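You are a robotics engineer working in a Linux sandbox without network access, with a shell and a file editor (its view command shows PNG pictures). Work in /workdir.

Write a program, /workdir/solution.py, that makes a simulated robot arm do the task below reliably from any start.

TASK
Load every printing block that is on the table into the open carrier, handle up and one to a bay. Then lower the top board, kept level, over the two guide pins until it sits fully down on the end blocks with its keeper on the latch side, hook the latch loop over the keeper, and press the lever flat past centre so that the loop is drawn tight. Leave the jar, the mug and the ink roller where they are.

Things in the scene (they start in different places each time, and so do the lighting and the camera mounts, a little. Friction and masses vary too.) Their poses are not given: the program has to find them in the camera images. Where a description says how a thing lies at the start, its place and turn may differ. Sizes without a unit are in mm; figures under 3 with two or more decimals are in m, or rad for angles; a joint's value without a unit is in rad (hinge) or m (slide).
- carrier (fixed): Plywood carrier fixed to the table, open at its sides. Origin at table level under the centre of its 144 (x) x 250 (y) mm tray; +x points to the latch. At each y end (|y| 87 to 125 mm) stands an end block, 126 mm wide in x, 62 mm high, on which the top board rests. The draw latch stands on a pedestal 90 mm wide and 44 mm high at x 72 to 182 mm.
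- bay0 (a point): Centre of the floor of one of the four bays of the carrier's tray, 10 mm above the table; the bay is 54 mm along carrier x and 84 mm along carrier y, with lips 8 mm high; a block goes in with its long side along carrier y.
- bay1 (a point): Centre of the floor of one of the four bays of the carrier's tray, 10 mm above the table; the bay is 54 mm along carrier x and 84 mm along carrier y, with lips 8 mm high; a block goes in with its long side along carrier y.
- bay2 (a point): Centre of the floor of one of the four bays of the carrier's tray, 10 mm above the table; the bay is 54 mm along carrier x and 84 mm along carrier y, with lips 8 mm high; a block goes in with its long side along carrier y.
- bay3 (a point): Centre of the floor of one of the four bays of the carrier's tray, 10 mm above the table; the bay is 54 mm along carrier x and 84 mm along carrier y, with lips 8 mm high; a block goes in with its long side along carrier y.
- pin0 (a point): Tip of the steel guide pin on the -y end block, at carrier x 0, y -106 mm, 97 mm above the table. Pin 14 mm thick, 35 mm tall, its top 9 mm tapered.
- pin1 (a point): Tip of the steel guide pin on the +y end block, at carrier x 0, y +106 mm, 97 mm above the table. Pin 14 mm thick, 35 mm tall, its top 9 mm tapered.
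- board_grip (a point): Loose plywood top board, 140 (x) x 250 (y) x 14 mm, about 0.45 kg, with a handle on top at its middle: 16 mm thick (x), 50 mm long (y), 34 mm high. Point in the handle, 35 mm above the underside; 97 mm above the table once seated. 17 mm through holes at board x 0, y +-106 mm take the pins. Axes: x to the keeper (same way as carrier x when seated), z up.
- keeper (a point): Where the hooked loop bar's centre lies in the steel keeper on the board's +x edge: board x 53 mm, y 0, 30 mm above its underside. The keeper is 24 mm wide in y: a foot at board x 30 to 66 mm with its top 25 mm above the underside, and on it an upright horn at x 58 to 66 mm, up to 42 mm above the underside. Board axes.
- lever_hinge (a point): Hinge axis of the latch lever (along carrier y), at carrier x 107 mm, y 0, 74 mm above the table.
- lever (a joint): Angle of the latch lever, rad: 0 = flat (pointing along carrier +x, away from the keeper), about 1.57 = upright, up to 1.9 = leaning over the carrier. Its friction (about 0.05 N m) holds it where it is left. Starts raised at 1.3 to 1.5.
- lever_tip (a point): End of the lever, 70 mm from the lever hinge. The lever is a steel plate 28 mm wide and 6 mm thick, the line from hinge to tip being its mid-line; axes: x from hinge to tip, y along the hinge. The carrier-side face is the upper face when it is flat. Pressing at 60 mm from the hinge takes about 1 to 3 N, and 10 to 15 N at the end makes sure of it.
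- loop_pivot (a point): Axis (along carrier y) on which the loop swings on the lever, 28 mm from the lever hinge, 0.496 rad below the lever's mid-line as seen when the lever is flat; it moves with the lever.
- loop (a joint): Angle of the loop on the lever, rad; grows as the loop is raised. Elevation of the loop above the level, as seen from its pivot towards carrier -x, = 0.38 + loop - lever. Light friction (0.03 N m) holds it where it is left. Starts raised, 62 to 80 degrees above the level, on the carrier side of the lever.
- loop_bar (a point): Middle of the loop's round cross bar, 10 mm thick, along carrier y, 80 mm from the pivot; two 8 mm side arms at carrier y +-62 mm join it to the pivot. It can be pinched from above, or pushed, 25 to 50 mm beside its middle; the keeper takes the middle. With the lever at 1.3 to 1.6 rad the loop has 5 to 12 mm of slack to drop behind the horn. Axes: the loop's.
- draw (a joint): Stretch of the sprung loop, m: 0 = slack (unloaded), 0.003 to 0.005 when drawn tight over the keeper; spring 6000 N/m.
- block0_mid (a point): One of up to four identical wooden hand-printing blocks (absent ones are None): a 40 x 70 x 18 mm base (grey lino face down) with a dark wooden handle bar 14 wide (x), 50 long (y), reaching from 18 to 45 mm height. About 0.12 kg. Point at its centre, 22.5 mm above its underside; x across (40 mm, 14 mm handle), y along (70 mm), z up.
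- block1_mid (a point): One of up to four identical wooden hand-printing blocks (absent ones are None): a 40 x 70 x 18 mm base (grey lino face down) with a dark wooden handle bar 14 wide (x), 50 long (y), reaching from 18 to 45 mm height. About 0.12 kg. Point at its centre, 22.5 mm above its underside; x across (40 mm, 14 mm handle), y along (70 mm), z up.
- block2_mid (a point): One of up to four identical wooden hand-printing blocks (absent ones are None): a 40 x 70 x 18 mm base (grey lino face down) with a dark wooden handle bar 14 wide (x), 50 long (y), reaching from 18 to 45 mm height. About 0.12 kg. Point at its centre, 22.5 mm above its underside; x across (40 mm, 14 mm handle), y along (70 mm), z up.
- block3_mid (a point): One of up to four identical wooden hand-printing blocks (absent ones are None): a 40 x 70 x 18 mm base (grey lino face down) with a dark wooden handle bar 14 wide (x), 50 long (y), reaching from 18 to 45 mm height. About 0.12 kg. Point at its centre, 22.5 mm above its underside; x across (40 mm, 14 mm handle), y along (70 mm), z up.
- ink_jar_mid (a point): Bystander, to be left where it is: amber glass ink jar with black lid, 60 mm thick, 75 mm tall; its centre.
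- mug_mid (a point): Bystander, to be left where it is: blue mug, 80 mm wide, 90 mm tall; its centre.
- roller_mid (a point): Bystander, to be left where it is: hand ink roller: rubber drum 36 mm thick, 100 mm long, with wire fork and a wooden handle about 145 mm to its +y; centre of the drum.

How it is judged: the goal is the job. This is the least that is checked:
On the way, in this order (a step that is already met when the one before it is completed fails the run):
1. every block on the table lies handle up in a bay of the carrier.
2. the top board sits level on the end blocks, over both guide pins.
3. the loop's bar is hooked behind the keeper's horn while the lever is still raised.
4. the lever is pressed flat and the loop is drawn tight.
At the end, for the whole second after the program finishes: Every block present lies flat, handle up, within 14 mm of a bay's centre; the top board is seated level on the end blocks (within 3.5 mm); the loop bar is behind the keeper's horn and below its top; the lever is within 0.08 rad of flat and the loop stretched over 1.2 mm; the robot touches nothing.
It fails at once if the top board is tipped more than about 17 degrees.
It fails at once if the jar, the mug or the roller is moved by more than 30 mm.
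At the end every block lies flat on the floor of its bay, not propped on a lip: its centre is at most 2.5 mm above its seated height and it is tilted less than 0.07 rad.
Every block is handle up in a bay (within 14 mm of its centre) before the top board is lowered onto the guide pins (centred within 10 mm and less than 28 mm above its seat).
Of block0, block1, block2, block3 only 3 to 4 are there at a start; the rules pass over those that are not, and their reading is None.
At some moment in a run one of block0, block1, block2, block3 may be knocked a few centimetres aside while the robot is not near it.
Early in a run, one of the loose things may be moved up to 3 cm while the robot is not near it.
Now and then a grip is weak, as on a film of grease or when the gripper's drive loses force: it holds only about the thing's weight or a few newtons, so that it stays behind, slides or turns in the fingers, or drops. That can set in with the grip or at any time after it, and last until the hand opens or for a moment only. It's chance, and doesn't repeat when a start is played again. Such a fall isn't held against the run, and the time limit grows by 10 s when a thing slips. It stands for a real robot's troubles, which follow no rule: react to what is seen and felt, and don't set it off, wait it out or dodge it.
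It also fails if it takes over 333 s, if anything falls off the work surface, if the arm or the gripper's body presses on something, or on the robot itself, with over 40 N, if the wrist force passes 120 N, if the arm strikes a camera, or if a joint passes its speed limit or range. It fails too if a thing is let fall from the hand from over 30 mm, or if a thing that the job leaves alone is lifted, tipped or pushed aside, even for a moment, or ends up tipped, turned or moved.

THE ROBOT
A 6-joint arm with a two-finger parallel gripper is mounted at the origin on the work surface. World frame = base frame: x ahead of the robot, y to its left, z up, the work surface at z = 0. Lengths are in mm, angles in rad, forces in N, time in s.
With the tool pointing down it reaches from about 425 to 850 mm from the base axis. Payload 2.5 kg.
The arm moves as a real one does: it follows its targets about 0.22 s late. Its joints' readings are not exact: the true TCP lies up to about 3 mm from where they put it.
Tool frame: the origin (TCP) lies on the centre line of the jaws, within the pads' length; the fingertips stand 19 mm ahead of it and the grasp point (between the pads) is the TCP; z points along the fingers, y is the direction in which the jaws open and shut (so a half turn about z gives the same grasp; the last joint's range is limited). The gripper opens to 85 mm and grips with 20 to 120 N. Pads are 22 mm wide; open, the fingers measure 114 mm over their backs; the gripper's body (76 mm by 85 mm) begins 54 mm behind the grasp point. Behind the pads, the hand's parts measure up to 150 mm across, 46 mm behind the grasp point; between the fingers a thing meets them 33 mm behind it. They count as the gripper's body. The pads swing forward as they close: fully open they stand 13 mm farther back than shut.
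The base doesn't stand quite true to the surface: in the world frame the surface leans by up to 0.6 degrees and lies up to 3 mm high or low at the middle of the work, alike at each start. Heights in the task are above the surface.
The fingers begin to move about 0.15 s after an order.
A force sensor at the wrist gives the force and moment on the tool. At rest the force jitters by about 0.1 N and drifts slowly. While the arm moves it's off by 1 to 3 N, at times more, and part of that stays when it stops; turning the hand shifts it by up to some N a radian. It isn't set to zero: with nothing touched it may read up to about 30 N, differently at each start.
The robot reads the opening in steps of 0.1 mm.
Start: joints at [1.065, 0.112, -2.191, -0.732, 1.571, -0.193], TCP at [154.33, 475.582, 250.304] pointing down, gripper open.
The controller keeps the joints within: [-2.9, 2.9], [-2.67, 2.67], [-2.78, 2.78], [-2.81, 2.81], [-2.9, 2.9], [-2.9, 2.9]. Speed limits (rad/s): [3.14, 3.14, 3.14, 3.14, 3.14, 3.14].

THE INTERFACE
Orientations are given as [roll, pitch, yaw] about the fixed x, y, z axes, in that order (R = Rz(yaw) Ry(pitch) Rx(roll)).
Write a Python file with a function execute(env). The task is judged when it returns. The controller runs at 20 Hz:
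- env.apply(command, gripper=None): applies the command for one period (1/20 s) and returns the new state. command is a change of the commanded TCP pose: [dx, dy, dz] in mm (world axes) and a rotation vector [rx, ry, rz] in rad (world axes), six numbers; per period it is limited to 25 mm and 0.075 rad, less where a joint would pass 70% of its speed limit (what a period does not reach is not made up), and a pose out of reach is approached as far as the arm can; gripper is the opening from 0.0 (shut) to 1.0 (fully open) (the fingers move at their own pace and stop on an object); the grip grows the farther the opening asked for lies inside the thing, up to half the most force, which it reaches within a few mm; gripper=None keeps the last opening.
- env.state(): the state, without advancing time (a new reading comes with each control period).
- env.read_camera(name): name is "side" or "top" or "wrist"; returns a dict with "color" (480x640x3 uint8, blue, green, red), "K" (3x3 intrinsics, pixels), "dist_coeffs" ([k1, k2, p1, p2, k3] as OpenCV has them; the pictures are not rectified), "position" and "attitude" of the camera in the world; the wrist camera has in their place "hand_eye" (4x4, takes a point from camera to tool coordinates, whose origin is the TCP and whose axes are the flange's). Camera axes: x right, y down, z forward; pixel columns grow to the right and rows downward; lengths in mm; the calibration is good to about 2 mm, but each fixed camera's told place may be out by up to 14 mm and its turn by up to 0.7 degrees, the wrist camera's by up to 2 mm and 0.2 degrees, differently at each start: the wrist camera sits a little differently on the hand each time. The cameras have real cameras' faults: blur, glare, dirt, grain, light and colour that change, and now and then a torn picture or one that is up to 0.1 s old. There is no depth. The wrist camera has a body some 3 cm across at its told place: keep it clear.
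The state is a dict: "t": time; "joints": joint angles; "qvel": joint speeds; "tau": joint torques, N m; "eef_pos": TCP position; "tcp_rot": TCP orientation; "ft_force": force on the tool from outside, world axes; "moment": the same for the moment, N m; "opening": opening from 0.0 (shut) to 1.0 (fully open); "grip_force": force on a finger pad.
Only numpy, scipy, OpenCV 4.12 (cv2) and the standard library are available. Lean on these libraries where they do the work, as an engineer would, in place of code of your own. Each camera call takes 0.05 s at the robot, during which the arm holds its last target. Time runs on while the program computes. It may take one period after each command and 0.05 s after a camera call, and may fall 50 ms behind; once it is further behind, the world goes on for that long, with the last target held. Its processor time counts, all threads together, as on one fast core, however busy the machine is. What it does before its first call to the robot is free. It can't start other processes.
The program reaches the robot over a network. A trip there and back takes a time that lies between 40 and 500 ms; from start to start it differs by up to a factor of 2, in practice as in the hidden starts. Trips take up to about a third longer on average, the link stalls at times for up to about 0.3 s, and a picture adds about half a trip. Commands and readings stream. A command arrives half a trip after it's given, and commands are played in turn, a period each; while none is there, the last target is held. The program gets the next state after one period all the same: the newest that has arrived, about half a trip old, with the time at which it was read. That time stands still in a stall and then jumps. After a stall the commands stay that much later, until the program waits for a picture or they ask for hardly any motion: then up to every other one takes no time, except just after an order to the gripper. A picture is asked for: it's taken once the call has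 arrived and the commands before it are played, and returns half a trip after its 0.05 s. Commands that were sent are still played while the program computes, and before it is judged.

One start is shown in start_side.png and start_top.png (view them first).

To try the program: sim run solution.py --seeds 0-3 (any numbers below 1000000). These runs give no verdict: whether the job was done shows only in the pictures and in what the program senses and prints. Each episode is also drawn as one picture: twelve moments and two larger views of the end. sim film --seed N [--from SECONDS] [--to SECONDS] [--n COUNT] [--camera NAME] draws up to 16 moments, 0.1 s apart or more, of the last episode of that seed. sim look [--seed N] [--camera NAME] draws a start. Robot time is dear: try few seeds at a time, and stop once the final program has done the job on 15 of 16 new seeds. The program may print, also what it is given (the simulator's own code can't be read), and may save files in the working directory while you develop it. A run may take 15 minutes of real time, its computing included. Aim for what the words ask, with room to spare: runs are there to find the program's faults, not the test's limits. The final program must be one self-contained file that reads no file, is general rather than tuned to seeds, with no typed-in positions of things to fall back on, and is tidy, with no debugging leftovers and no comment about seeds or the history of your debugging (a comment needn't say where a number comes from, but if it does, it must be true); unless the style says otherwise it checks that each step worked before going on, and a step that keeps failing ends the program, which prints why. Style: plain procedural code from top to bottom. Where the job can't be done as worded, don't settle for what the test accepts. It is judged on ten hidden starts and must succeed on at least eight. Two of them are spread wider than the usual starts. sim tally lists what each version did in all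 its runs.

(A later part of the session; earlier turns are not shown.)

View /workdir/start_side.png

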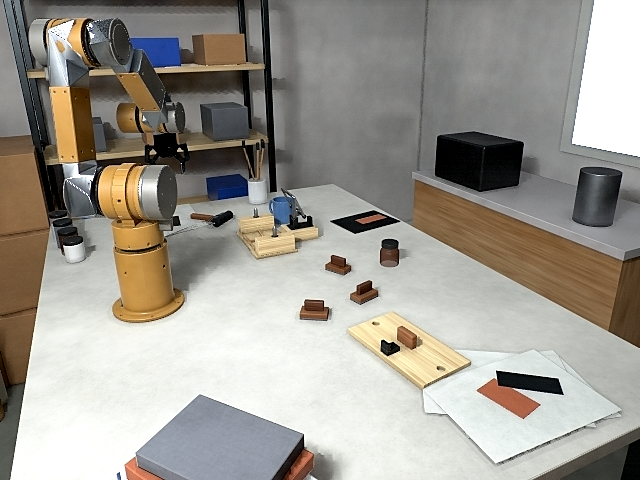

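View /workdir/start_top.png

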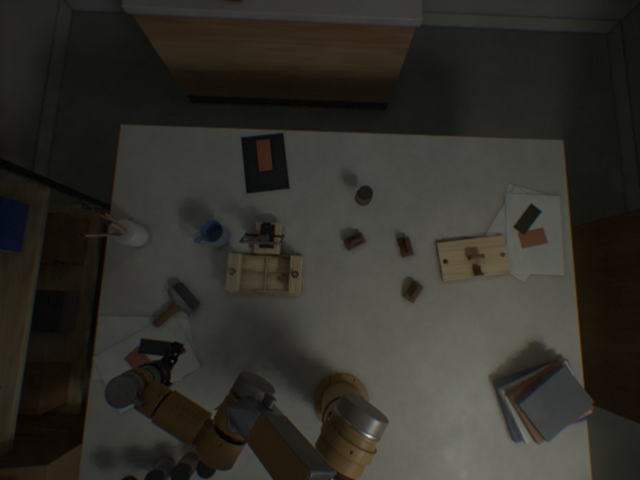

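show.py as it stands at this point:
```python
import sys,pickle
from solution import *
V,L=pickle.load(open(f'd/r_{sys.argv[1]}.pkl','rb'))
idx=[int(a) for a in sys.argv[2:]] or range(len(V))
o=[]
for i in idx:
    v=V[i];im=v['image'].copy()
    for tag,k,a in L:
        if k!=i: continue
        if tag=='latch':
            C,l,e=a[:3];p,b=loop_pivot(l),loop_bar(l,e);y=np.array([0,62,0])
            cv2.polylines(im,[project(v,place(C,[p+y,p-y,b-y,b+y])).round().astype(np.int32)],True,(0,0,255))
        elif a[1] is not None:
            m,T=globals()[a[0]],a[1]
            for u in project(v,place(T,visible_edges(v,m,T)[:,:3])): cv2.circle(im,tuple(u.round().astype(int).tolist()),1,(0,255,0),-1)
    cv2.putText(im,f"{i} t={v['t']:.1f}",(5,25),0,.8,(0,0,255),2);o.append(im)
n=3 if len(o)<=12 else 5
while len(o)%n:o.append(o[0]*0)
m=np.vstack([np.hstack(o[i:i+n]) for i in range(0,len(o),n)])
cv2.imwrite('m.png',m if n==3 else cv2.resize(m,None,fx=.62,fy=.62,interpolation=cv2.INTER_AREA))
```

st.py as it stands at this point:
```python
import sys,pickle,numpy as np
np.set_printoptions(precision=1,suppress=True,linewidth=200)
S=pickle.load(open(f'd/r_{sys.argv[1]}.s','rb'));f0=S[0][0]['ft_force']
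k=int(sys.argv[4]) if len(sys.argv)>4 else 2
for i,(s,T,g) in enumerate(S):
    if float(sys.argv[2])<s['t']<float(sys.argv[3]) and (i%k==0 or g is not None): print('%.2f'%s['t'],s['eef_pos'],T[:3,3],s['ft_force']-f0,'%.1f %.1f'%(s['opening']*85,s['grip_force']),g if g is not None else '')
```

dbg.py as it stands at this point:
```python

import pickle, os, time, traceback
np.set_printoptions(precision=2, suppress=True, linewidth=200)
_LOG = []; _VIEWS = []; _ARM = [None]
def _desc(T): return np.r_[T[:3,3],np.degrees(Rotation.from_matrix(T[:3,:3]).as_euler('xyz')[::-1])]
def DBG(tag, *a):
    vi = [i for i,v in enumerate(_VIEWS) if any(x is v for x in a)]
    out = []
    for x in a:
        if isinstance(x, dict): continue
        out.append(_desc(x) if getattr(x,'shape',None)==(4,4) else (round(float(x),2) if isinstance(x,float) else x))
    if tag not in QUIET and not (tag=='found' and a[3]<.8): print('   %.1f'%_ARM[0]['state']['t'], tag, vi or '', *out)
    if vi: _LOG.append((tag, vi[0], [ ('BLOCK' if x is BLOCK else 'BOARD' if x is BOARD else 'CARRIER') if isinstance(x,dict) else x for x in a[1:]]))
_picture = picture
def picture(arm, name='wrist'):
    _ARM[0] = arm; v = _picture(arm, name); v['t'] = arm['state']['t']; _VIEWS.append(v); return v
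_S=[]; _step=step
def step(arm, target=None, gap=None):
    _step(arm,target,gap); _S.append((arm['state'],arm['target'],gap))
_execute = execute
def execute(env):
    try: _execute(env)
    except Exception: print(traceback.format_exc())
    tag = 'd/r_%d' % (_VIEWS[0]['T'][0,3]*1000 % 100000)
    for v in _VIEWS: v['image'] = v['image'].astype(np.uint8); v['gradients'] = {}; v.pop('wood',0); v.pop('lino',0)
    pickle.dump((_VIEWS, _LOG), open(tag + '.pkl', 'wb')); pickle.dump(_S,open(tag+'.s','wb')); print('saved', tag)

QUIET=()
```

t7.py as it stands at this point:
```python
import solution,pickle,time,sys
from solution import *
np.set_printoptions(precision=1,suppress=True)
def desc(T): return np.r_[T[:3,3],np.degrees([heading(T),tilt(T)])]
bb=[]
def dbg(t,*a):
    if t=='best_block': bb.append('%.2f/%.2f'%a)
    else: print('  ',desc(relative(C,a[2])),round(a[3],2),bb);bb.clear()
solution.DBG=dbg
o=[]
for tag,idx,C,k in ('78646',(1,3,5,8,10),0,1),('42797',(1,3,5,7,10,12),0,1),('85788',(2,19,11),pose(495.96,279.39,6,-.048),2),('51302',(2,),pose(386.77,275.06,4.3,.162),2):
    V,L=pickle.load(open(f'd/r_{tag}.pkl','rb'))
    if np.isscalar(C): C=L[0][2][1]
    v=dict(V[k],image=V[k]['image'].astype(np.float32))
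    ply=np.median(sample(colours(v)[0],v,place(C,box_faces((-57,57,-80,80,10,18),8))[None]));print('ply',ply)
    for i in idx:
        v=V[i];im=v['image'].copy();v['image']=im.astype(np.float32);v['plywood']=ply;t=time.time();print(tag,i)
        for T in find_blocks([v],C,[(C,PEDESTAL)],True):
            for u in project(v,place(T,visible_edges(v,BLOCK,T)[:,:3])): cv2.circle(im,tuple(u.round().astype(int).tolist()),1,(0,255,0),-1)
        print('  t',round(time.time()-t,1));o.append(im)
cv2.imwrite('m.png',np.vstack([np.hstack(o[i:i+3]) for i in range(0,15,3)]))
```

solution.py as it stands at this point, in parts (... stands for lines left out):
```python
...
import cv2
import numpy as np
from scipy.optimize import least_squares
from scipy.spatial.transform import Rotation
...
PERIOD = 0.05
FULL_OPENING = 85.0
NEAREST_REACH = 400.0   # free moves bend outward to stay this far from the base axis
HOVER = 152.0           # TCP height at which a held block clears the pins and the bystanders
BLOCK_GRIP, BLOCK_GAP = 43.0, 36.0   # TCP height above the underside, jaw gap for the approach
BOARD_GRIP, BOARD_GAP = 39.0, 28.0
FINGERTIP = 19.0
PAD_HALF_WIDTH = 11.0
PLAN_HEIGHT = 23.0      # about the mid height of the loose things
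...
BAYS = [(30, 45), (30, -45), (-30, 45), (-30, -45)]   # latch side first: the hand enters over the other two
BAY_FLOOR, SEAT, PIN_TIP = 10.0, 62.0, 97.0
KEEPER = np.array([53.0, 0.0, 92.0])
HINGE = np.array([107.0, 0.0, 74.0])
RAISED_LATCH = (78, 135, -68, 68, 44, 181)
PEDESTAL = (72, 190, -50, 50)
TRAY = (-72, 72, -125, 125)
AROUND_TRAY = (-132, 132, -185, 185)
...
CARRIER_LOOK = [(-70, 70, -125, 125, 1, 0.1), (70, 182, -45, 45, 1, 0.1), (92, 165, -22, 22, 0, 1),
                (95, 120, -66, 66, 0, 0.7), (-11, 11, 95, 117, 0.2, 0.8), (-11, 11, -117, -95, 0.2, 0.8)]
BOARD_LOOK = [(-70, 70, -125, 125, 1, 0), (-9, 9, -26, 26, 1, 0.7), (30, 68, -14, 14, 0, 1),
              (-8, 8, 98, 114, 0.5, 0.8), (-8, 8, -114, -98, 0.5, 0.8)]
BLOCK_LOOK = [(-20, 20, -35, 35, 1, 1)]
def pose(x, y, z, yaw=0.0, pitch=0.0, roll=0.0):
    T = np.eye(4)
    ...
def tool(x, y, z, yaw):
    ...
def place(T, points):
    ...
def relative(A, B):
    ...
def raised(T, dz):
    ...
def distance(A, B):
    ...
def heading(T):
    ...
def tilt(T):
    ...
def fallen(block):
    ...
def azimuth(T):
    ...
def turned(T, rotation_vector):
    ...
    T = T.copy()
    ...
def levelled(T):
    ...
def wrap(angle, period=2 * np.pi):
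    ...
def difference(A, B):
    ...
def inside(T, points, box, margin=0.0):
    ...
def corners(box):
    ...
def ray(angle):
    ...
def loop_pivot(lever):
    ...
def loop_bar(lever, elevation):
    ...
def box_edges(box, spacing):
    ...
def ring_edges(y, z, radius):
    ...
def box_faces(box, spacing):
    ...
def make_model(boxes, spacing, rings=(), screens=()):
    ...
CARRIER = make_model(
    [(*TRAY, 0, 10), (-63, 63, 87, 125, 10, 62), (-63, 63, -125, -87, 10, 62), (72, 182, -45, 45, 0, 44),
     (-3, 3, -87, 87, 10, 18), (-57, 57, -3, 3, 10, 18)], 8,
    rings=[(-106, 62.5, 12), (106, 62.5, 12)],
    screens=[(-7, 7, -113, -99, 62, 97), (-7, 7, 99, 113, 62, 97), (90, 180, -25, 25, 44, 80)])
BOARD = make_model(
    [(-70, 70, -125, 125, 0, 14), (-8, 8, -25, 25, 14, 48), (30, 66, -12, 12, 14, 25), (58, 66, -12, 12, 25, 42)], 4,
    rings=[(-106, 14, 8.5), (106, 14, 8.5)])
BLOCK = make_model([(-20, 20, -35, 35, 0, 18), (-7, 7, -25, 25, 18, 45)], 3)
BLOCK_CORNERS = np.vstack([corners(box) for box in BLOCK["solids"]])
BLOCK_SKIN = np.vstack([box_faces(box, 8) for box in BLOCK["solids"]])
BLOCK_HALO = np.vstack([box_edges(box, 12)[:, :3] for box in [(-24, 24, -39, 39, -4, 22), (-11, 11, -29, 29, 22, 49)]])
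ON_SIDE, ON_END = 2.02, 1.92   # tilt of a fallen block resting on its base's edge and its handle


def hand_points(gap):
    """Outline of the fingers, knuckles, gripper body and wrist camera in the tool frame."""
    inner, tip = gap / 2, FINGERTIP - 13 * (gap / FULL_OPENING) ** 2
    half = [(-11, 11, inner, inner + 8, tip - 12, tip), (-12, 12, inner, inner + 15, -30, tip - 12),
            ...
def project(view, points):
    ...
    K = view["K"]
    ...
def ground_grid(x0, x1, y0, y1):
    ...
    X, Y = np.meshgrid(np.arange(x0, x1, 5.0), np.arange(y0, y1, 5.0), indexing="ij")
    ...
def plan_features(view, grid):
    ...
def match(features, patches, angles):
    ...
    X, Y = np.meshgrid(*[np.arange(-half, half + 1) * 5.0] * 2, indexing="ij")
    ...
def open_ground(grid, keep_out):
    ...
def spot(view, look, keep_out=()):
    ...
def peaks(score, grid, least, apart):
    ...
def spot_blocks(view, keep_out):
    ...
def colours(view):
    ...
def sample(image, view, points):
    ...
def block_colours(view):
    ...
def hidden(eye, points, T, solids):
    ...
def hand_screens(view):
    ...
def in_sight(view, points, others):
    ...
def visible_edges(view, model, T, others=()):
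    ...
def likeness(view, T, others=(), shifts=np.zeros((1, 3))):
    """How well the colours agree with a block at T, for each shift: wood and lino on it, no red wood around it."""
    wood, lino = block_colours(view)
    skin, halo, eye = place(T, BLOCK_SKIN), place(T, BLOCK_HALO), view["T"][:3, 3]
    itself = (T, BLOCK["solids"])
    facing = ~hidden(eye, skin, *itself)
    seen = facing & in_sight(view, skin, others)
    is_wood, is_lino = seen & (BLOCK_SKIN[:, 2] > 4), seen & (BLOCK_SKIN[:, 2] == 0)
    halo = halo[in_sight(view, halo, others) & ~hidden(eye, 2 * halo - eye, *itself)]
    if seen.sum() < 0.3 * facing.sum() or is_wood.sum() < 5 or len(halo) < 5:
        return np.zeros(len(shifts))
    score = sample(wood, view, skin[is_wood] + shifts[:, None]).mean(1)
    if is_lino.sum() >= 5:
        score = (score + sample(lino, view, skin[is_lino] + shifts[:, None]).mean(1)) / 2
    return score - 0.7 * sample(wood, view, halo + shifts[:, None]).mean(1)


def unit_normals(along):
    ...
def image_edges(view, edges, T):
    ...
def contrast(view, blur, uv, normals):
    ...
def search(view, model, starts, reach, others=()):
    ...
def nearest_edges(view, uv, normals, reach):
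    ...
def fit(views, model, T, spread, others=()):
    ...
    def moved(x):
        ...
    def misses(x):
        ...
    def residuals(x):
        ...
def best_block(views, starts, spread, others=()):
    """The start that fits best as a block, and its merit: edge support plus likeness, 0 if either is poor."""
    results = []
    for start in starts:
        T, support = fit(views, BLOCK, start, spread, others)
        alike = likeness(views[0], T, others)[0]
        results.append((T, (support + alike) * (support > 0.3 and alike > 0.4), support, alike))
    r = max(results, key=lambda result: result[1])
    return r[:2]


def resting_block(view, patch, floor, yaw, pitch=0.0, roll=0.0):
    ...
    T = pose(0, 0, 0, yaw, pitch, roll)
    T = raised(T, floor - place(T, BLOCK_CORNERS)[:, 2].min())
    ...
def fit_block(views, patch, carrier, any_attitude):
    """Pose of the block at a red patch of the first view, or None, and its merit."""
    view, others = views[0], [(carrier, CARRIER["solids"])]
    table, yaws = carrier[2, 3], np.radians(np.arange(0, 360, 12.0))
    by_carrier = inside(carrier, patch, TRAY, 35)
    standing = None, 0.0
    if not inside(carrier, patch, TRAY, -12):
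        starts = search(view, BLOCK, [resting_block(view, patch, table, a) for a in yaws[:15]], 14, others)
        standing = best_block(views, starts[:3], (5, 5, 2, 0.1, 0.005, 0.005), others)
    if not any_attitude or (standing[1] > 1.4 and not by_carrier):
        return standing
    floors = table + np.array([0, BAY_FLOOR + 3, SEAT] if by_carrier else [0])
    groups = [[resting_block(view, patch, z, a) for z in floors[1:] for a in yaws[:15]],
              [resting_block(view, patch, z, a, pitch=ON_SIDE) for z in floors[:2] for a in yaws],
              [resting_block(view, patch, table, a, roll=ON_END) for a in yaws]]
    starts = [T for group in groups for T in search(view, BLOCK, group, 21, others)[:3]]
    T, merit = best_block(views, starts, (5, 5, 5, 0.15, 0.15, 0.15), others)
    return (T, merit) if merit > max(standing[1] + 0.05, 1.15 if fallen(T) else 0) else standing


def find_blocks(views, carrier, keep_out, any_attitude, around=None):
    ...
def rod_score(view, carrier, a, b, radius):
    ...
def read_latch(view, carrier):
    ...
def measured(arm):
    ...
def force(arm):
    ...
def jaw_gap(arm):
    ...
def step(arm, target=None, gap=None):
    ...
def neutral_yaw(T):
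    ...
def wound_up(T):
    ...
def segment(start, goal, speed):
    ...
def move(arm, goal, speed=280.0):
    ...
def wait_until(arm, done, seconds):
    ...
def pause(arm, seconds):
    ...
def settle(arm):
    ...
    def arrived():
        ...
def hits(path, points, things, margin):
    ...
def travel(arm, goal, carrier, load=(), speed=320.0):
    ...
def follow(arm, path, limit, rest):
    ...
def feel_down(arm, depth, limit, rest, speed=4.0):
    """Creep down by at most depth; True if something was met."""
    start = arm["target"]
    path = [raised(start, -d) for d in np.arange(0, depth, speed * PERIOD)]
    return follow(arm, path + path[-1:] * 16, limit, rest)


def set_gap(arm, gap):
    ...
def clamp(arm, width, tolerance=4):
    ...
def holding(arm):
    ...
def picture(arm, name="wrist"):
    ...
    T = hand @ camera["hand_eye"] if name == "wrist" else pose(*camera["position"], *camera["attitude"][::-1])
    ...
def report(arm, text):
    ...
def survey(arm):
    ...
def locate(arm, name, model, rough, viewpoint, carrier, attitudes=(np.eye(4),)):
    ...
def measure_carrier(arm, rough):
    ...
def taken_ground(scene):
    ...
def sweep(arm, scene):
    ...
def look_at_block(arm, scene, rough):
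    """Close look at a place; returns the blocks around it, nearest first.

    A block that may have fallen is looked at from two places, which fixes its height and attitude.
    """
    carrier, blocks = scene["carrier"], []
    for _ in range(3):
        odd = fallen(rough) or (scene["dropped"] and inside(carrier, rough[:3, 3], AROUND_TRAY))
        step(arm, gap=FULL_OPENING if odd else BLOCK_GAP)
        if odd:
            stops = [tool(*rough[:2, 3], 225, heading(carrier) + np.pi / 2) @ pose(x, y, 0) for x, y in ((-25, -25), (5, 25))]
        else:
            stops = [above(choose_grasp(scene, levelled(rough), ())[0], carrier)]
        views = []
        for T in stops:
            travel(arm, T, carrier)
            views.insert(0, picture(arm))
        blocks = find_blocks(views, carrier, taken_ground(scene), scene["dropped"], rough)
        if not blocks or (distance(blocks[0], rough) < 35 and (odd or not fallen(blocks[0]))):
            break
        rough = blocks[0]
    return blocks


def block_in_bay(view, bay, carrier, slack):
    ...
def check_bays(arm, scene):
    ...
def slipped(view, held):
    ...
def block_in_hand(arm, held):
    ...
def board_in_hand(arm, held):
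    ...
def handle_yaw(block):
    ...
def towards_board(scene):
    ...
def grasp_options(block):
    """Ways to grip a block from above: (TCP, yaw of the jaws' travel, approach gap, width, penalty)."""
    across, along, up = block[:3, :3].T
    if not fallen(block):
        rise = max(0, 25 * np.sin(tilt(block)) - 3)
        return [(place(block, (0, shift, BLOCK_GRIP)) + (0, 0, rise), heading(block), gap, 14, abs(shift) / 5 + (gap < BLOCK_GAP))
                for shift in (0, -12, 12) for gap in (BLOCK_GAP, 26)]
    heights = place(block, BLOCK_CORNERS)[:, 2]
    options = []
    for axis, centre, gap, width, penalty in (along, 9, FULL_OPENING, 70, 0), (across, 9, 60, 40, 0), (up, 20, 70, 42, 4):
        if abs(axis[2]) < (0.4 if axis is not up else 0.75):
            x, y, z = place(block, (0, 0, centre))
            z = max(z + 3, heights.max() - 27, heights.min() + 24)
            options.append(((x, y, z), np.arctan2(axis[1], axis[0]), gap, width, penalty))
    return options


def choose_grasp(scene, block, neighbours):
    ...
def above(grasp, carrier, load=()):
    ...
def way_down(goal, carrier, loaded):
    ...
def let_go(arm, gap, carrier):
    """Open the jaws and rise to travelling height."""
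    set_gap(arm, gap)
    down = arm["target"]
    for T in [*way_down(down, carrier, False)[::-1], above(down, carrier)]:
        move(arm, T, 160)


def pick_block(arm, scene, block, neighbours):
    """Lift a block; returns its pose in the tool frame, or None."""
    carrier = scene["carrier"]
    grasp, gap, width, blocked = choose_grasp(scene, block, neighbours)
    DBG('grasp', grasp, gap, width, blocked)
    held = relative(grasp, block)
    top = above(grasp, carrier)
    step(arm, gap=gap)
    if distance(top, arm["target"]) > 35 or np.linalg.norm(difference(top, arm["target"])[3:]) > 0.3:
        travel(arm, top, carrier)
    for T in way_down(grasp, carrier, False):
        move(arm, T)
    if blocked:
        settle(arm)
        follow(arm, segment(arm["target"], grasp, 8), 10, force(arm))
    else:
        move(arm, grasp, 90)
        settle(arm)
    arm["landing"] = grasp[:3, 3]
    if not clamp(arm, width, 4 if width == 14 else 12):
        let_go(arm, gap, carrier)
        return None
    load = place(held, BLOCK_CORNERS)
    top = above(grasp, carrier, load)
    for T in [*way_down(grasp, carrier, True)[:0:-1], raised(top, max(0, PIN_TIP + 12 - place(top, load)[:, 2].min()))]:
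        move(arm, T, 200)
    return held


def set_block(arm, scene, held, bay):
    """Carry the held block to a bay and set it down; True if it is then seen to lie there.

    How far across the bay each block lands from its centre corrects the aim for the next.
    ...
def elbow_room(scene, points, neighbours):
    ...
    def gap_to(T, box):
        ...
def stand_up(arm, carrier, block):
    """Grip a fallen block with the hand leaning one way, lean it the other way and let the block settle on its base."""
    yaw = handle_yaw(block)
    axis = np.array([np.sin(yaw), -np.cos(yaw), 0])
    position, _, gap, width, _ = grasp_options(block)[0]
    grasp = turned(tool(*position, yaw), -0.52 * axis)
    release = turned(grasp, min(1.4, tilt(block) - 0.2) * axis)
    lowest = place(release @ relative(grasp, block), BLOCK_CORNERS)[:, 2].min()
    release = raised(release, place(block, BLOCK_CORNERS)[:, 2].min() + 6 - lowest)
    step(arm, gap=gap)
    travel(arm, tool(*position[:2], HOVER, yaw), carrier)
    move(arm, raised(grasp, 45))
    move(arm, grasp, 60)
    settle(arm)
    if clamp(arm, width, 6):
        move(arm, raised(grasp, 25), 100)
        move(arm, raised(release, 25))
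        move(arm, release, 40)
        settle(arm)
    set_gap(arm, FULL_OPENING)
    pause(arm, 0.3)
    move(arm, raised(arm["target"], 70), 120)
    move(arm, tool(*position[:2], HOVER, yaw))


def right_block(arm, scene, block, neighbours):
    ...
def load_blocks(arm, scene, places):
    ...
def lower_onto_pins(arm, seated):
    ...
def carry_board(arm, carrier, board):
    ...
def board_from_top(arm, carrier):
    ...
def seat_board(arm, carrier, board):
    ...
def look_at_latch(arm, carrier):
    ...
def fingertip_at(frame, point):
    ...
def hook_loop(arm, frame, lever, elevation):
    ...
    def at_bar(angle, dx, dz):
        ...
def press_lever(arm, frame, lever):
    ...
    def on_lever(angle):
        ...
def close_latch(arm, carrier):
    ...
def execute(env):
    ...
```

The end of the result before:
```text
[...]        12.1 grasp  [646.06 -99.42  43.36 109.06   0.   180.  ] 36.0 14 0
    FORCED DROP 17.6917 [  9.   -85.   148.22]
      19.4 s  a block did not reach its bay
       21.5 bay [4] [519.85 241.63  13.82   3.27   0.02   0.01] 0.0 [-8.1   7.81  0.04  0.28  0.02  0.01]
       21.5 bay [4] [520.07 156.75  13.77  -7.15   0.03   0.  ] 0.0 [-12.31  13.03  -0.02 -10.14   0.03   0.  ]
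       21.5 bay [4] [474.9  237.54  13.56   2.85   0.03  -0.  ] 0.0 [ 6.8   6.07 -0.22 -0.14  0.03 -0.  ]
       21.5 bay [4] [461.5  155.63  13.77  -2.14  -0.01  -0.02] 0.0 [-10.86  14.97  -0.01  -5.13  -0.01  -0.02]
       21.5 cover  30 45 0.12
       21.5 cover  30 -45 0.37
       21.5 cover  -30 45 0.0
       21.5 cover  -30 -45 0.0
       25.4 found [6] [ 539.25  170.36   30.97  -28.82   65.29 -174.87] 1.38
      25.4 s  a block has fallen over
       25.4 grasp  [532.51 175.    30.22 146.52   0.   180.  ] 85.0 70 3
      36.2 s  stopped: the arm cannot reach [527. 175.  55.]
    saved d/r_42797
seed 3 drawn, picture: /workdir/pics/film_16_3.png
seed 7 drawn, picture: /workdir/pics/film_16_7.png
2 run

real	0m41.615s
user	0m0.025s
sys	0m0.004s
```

```bash
cd /workdir; python3 show.py 42797 4 5 6; python3 st.py 42797 25 37 8; sim film --seed 7 --from 25 --to 36 --n 8 --camera wrist;  sim film --seed 3 --from 35 --to 47.4 --n 12 --camera wrist; python3 -c "
import cv2,numpy as np,glob,os
f=sorted(glob.glob('pics/part*'),key=os.path.getmtime)[-2:];a=[cv2.imread(x) for x in ['m.png']+f]
cv2.imwrite('m.png',np.vstack([cv2.resize(x,(1800,x.shape[0]*1800//x.shape[1])) for x in a]))"
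```

View /workdir/m.png

```text
27.15 [551.1 168.7 225. ] [551.1 168.6 225. ] [-0.  -0.4  0.4] 85.0 0.0 85.0
27.49 [551.1 168.7 225. ] [548.  169.7 221.7] [-0.1 -0.3  0.3] 85.0 0.0 
27.86 [549.3 169.4 223. ] [540.3 172.3 213.3] [ 0.2 -0.3  0.2] 85.0 0.0 
28.28 [542.2 171.9 215.4] [533.6 174.6 206.2] [0.8 1.2 0.4] 85.0 0.0 
28.71 [534.9 174.4 207.5] [532.5 175.  205. ] [-0.3 -0.8 -1. ] 85.0 0.0 
29.10 [532.8 175.  205.3] [532.5 175.  205. ] [0.1 0.1 0.1] 85.0 0.0 
29.49 [532.5 175.  205. ] [530.8 174.9 198.8] [ 0.1 -0.1 -0. ] 85.0 0.0 
29.91 [531.3 175.1 198. ] [508.5 173.7 114.6] [ 0.3 -0.5  0.3] 85.0 0.0 
30.30 [512.4 174.1 124.3] [502.5 173.4  65.2] [ 0.2 -0.6  0.9] 85.0 0.0 
30.71 [503.5 173.6  73.1] [526.5 174.7  55.2] [-1.3 -0.9 -0.9] 85.0 0.0 
31.10 [525.3 175.3  56.6] [526.5 174.7  55.2] [-0.3  0.1  2.1] 85.0 1.2 
31.50 [526.9 175.1  55.9] [526.5 174.7  55.2] [-0.2  1.1  4.8] 85.0 2.1 
31.89 [527.  175.   55.8] [526.5 174.7  55.2] [-0.1  1.2  5.3] 85.0 2.3 
32.31 [527.  175.   55.8] [526.5 174.7  55.2] [-0.1  1.3  5.6] 85.0 2.3 
32.71 [527.  175.   55.8] [526.5 174.7  55.2] [-0.1  1.3  5.5] 85.0 2.3 
33.10 [527.  175.   55.7] [526.5 174.7  55.2] [0.  1.6 6.3] 85.0 2.8 
33.50 [527.  175.   55.7] [526.5 174.7  55.2] [0.2 1.6 6.3] 85.0 2.8 
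33.90 [527.  175.   55.7] [526.5 174.7  55.2] [-0.1  1.7  6.2] 85.0 2.8 
34.31 [527.  175.   55.7] [526.5 174.7  55.2] [0.2 1.7 6.3] 85.0 2.8 
34.71 [527.  174.9  55.7] [526.5 174.7  55.2] [0.  1.8 6.7] 85.0 2.9 
35.10 [526.9 174.9  55.7] [526.5 174.7  55.2] [0.1 1.9 6.9] 85.0 3.1 
35.51 [526.9 174.9  55.7] [526.5 174.7  55.2] [-0.1  1.7  7. ] 85.0 3.1 
35.89 [526.9 174.9  55.7] [526.5 174.7  55.2] [0.  1.8 6.7] 85.0 3.1 
picture: /workdir/pics/part_3_7.png
picture: /workdir/pics/part_4_3.png
```

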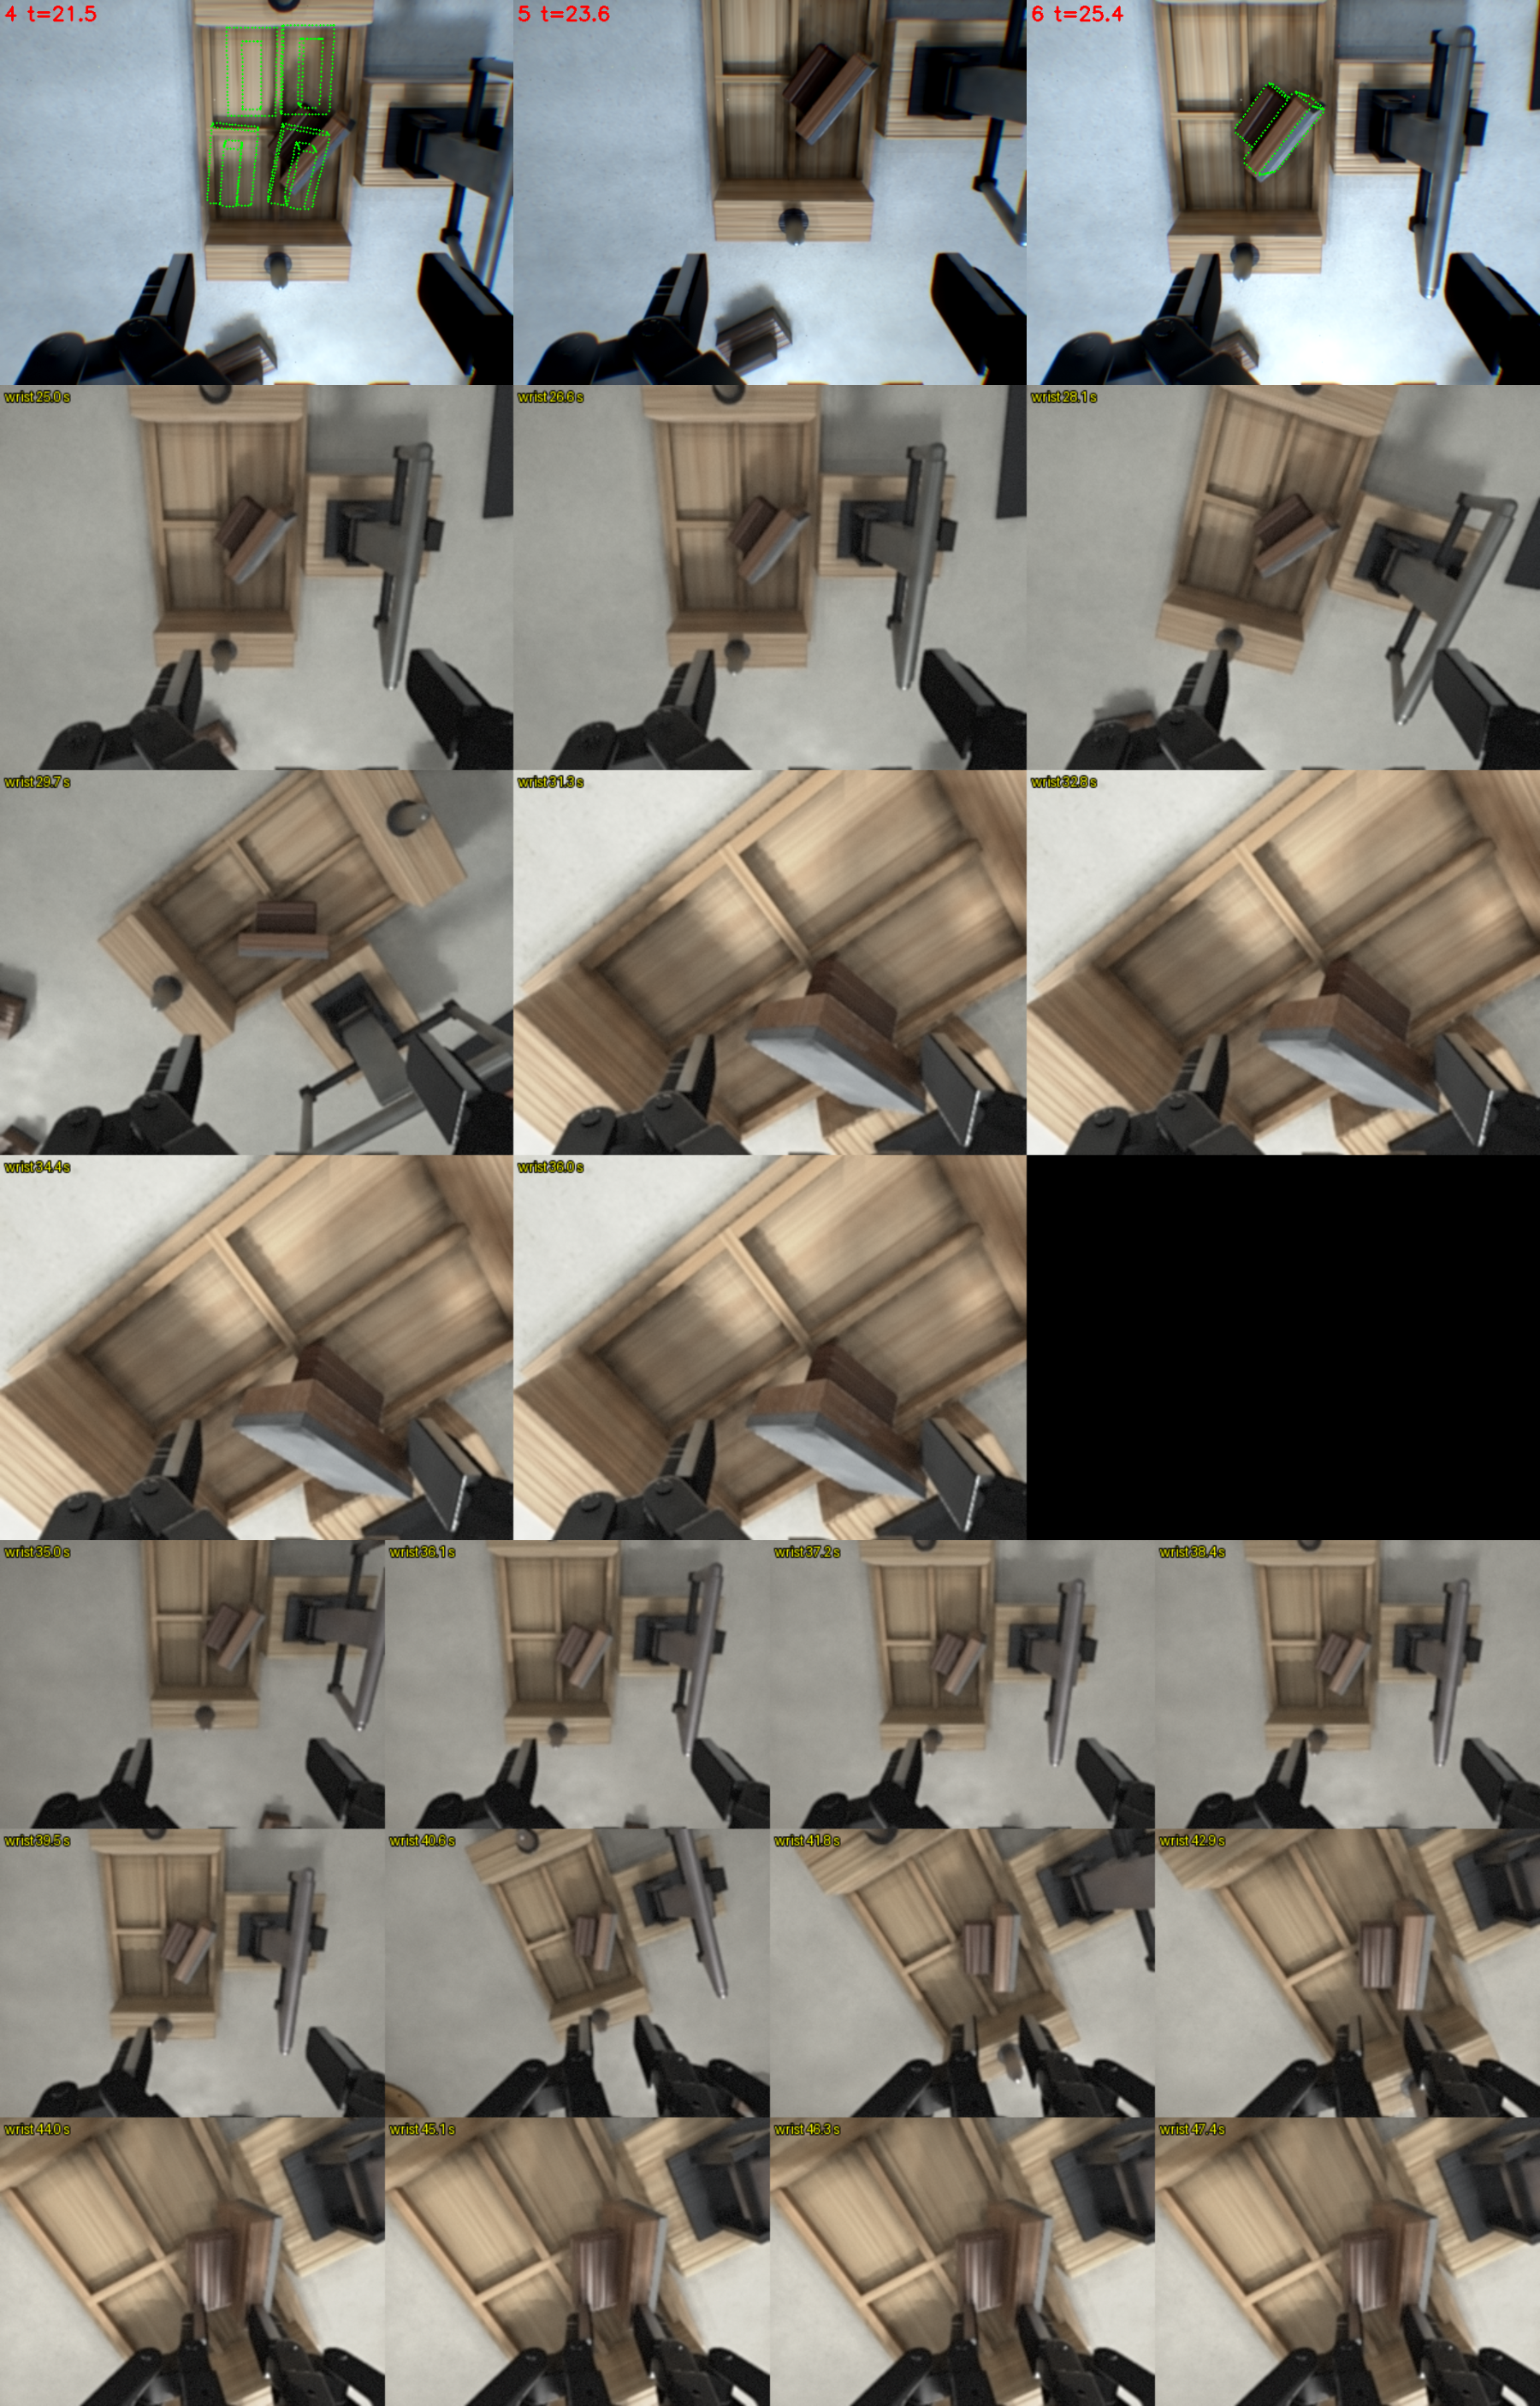

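```bash
cd /workdir; python3 - <<'E'
s=open('solution.py').read()
def rep(a,b):
    global s
    assert a in s,a
    s=s.replace(a,b)
def between(a,b,new):
    global s
    i=s.index(a);j=s.index(b,i) if b else len(s);s=s[:i]+new+s[j:]
rep('''BLOCK_CORNERS = np''','''LINO = 4.0
FALLEN_BLOCK = {"edges": np.vstack([BLOCK["edges"], box_edges((-20, 20, -35, 35, LINO, LINO), 3)[::2]]), "solids": BLOCK["solids"]}
BLOCK_CORNERS = np''')
rep("seen & (BLOCK_SKIN[:, 2] > 4), seen & (BLOCK_SKIN[:, 2] == 0)","seen & (BLOCK_SKIN[:, 2] > LINO + 1), seen & (BLOCK_SKIN[:, 2] < LINO - 1)")
rep('''BLOCK_SKIN = np.vstack([box_faces(box, 8) for box in BLOCK["solids"]])''','''BLOCK_SKIN = np.vstack([box_faces(box, 7) for box in BLOCK["solids"]])''')
rep("ON_SIDE, ON_END = 2.02, 1.92   # tilt of a fallen block resting on its base's edge and its handle","ON_SIDE, ON_END = (1.65, 2.02), 1.92   # tilts of a fallen block, its handle on a lip or on the floor")
rep('''        T, support = fit(views, BLOCK, start, spread, others)
        alike = likeness(views[0], T, others)[0]
''','''        T, support = fit(views, FALLEN_BLOCK if fallen(start) else BLOCK, start, spread, others)
        alike = np.mean([likeness(view, T, others)[0] for view in views])
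''')
rep('''              [resting_block(view, patch, z, a, pitch=ON_SIDE) for z in floors[:2] for a in yaws],
              [resting_block(view, patch, table, a, roll=ON_END) for a in yaws]]
    starts = [T for group in groups for T in search(view, BLOCK, group, 21, others)[:3]]
    T, merit = best_block(views, starts, (5, 5, 5, 0.15, 0.15, 0.15), others)
''','''              [resting_block(view, patch, floors[:2][-1], a, roll=ON_END) for a in yaws]]
    groups += [[resting_block(view, patch, z, a, pitch=pitch) for a in yaws] for z in floors[:2] for pitch in ON_SIDE]
    starts = [T for group in groups for T in search(view, BLOCK, group, 21, others)[:2]]
    loose = (6, 6, 6, 0.15, 0.15, 0.15)
    T, _ = best_block(views, starts, loose, others)
    nudged = [turned(T, T[:3, 1] * a) for a in (-0.15, 0, 0.15)]
    T, merit = best_block(views, [T] + search(view, BLOCK, nudged, 6, others), loose, others)
''')
rep("((-25, -25), (5, 25))","((-25, -40), (5, 35))")
rep("(along, 9, FULL_OPENING, 70, 0), (across, 9, 60, 40, 0), (up, 20, 70, 42, 4)","(along, 9, FULL_OPENING, 70, 2), (across, 9, 64, 40, 1), (up, 21, 72, 42, 0)")
between("def pick_block(","    load = place(held, BLOCK_CORNERS)",'''def pick_block(arm, scene, block, neighbours):
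    """Lift a block; returns its pose in the tool frame, or None.

    The hand feels its way down to a block that lies in a tight spot or is not flat on the table.
    """
    carrier = scene["carrier"]
    grasp, gap, width, blocked = choose_grasp(scene, block, neighbours)
    DBG('grasp', grasp, gap, width, blocked)
    held = relative(grasp, block)
    top = above(grasp, carrier)
    step(arm, gap=gap)
    if distance(top, arm["target"]) > 35 or np.linalg.norm(difference(top, arm["target"])[3:]) > 0.3:
        travel(arm, top, carrier)
    careful = blocked or tilt(block) > 0.03 or block[2, 3] > carrier[2, 3] + 6
    for T in way_down(grasp, carrier, False):
        move(arm, raised(T, 12 * bool(careful)))
    if careful:
        move(arm, raised(grasp, arm["target"][2, 3] - grasp[2, 3]))
        pause(arm, 1.0)
        feel_down(arm, arm["target"][2, 3] - grasp[2, 3], 6, force(arm), 6.0)
    else:
        move(arm, grasp, 90)
        settle(arm)
    arm["landing"] = grasp[:3, 3]
    if arm["target"][2, 3] > grasp[2, 3] + 12 or not clamp(arm, width, 4 if width == 14 else 12):
        let_go(arm, gap, carrier)
        return None
''')
rep('''    path = [raised(start, -d) for d in np.arange(0, depth, speed * PERIOD)]''','''    path = [raised(start, -d) for d in np.linspace(0, depth, int(depth / (speed * PERIOD)) + 2)]''')
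rep('''    position, _, gap, width, _ = grasp_options(block)[0]
''','''    position, _, gap, width, _ = min(grasp_options(block), key=lambda option: abs(np.cos(option[1] - yaw)))
''')
open('solution.py','w').write(s)
s=open('dbg.py').read()
s=s.replace("    if vi: _LOG","    if tag=='grasp' and a[2]!=14 or tag=='grasp' and a[1]<36: _dump()\n    if vi: _LOG")
i=s.index("    tag = 'd/r_")
s=s[:i]+'''    _dump(); print('saved', _VIEWS[0]['T'][0,3]*1000 % 100000//1)
def _dump():
    tag = 'd/r_%d' % (_VIEWS[0]['T'][0,3]*1000 % 100000)
    W=[dict({k:x for k,x in v.items() if k not in('wood','lino')},image=v['image'].astype(np.uint8),gradients={}) for v in _VIEWS]
    pickle.dump((W, _LOG), open(tag + '.pkl', 'wb')); pickle.dump(_S,open(tag+'.s','wb'))
QUIET=()
'''
open('dbg.py','w').write(s)
E
cat > t7.py <<'E'
import solution,pickle,time,sys
from solution import *
np.set_printoptions(precision=1,suppress=True)
def desc(T): return np.r_[T[:3,3],np.degrees([heading(T),tilt(T)])]
solution.DBG=lambda t,*a: a[2] is not None and print('  ',desc(relative(C,a[2])),round(a[3],2))
o=[]
for tag,idx,C,ply in ('42797',((6,5),),pose(500.74,187.75,3.78,.052),.07),('78646',((5,),(10,)),pose(433.57,203.25,4.77,.043),.013):
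    V,L=pickle.load(open(f'd/r_{tag}.pkl','rb'))
    for ii in idx:
        vs=[dict(V[i],image=V[i]['image'].astype(np.float32),plywood=ply) for i in ii];t=time.time();print(tag,ii)
        Ts=find_blocks(vs,C,[(C,PEDESTAL)],True,vs[0]['tool']);print(time.time()-t)
        for v in vs:
            im=cv2.resize(v['image'].astype(np.uint8),None,fx=2,fy=2)
            for T in Ts:
                for u in project(v,place(T,visible_edges(v,FALLEN_BLOCK,T)[:,:3])): cv2.circle(im,tuple((u*2+.5).round().astype(int).tolist()),1,(0,255,0),-1)
            o.append(im[:700,300:1200])
cv2.imwrite('m.png',np.vstack([np.hstack(o[i:i+2]) for i in range(0,4,2)]))
E
python3 t7.py
```

View /workdir/m.png

```text
42797 (6, 5)
   [ 38.8 -19.7  31.7 -18.5 107.8] 1.55
2.709519147872925
78646 (5,)
   [  22.9 -232.9   29.1  163.4  118.7] 1.64
0.7360632419586182
78646 (10,)
   [ -20.8 -159.4   24.1   61.3  118.7] 1.6
0.7507259845733643
```

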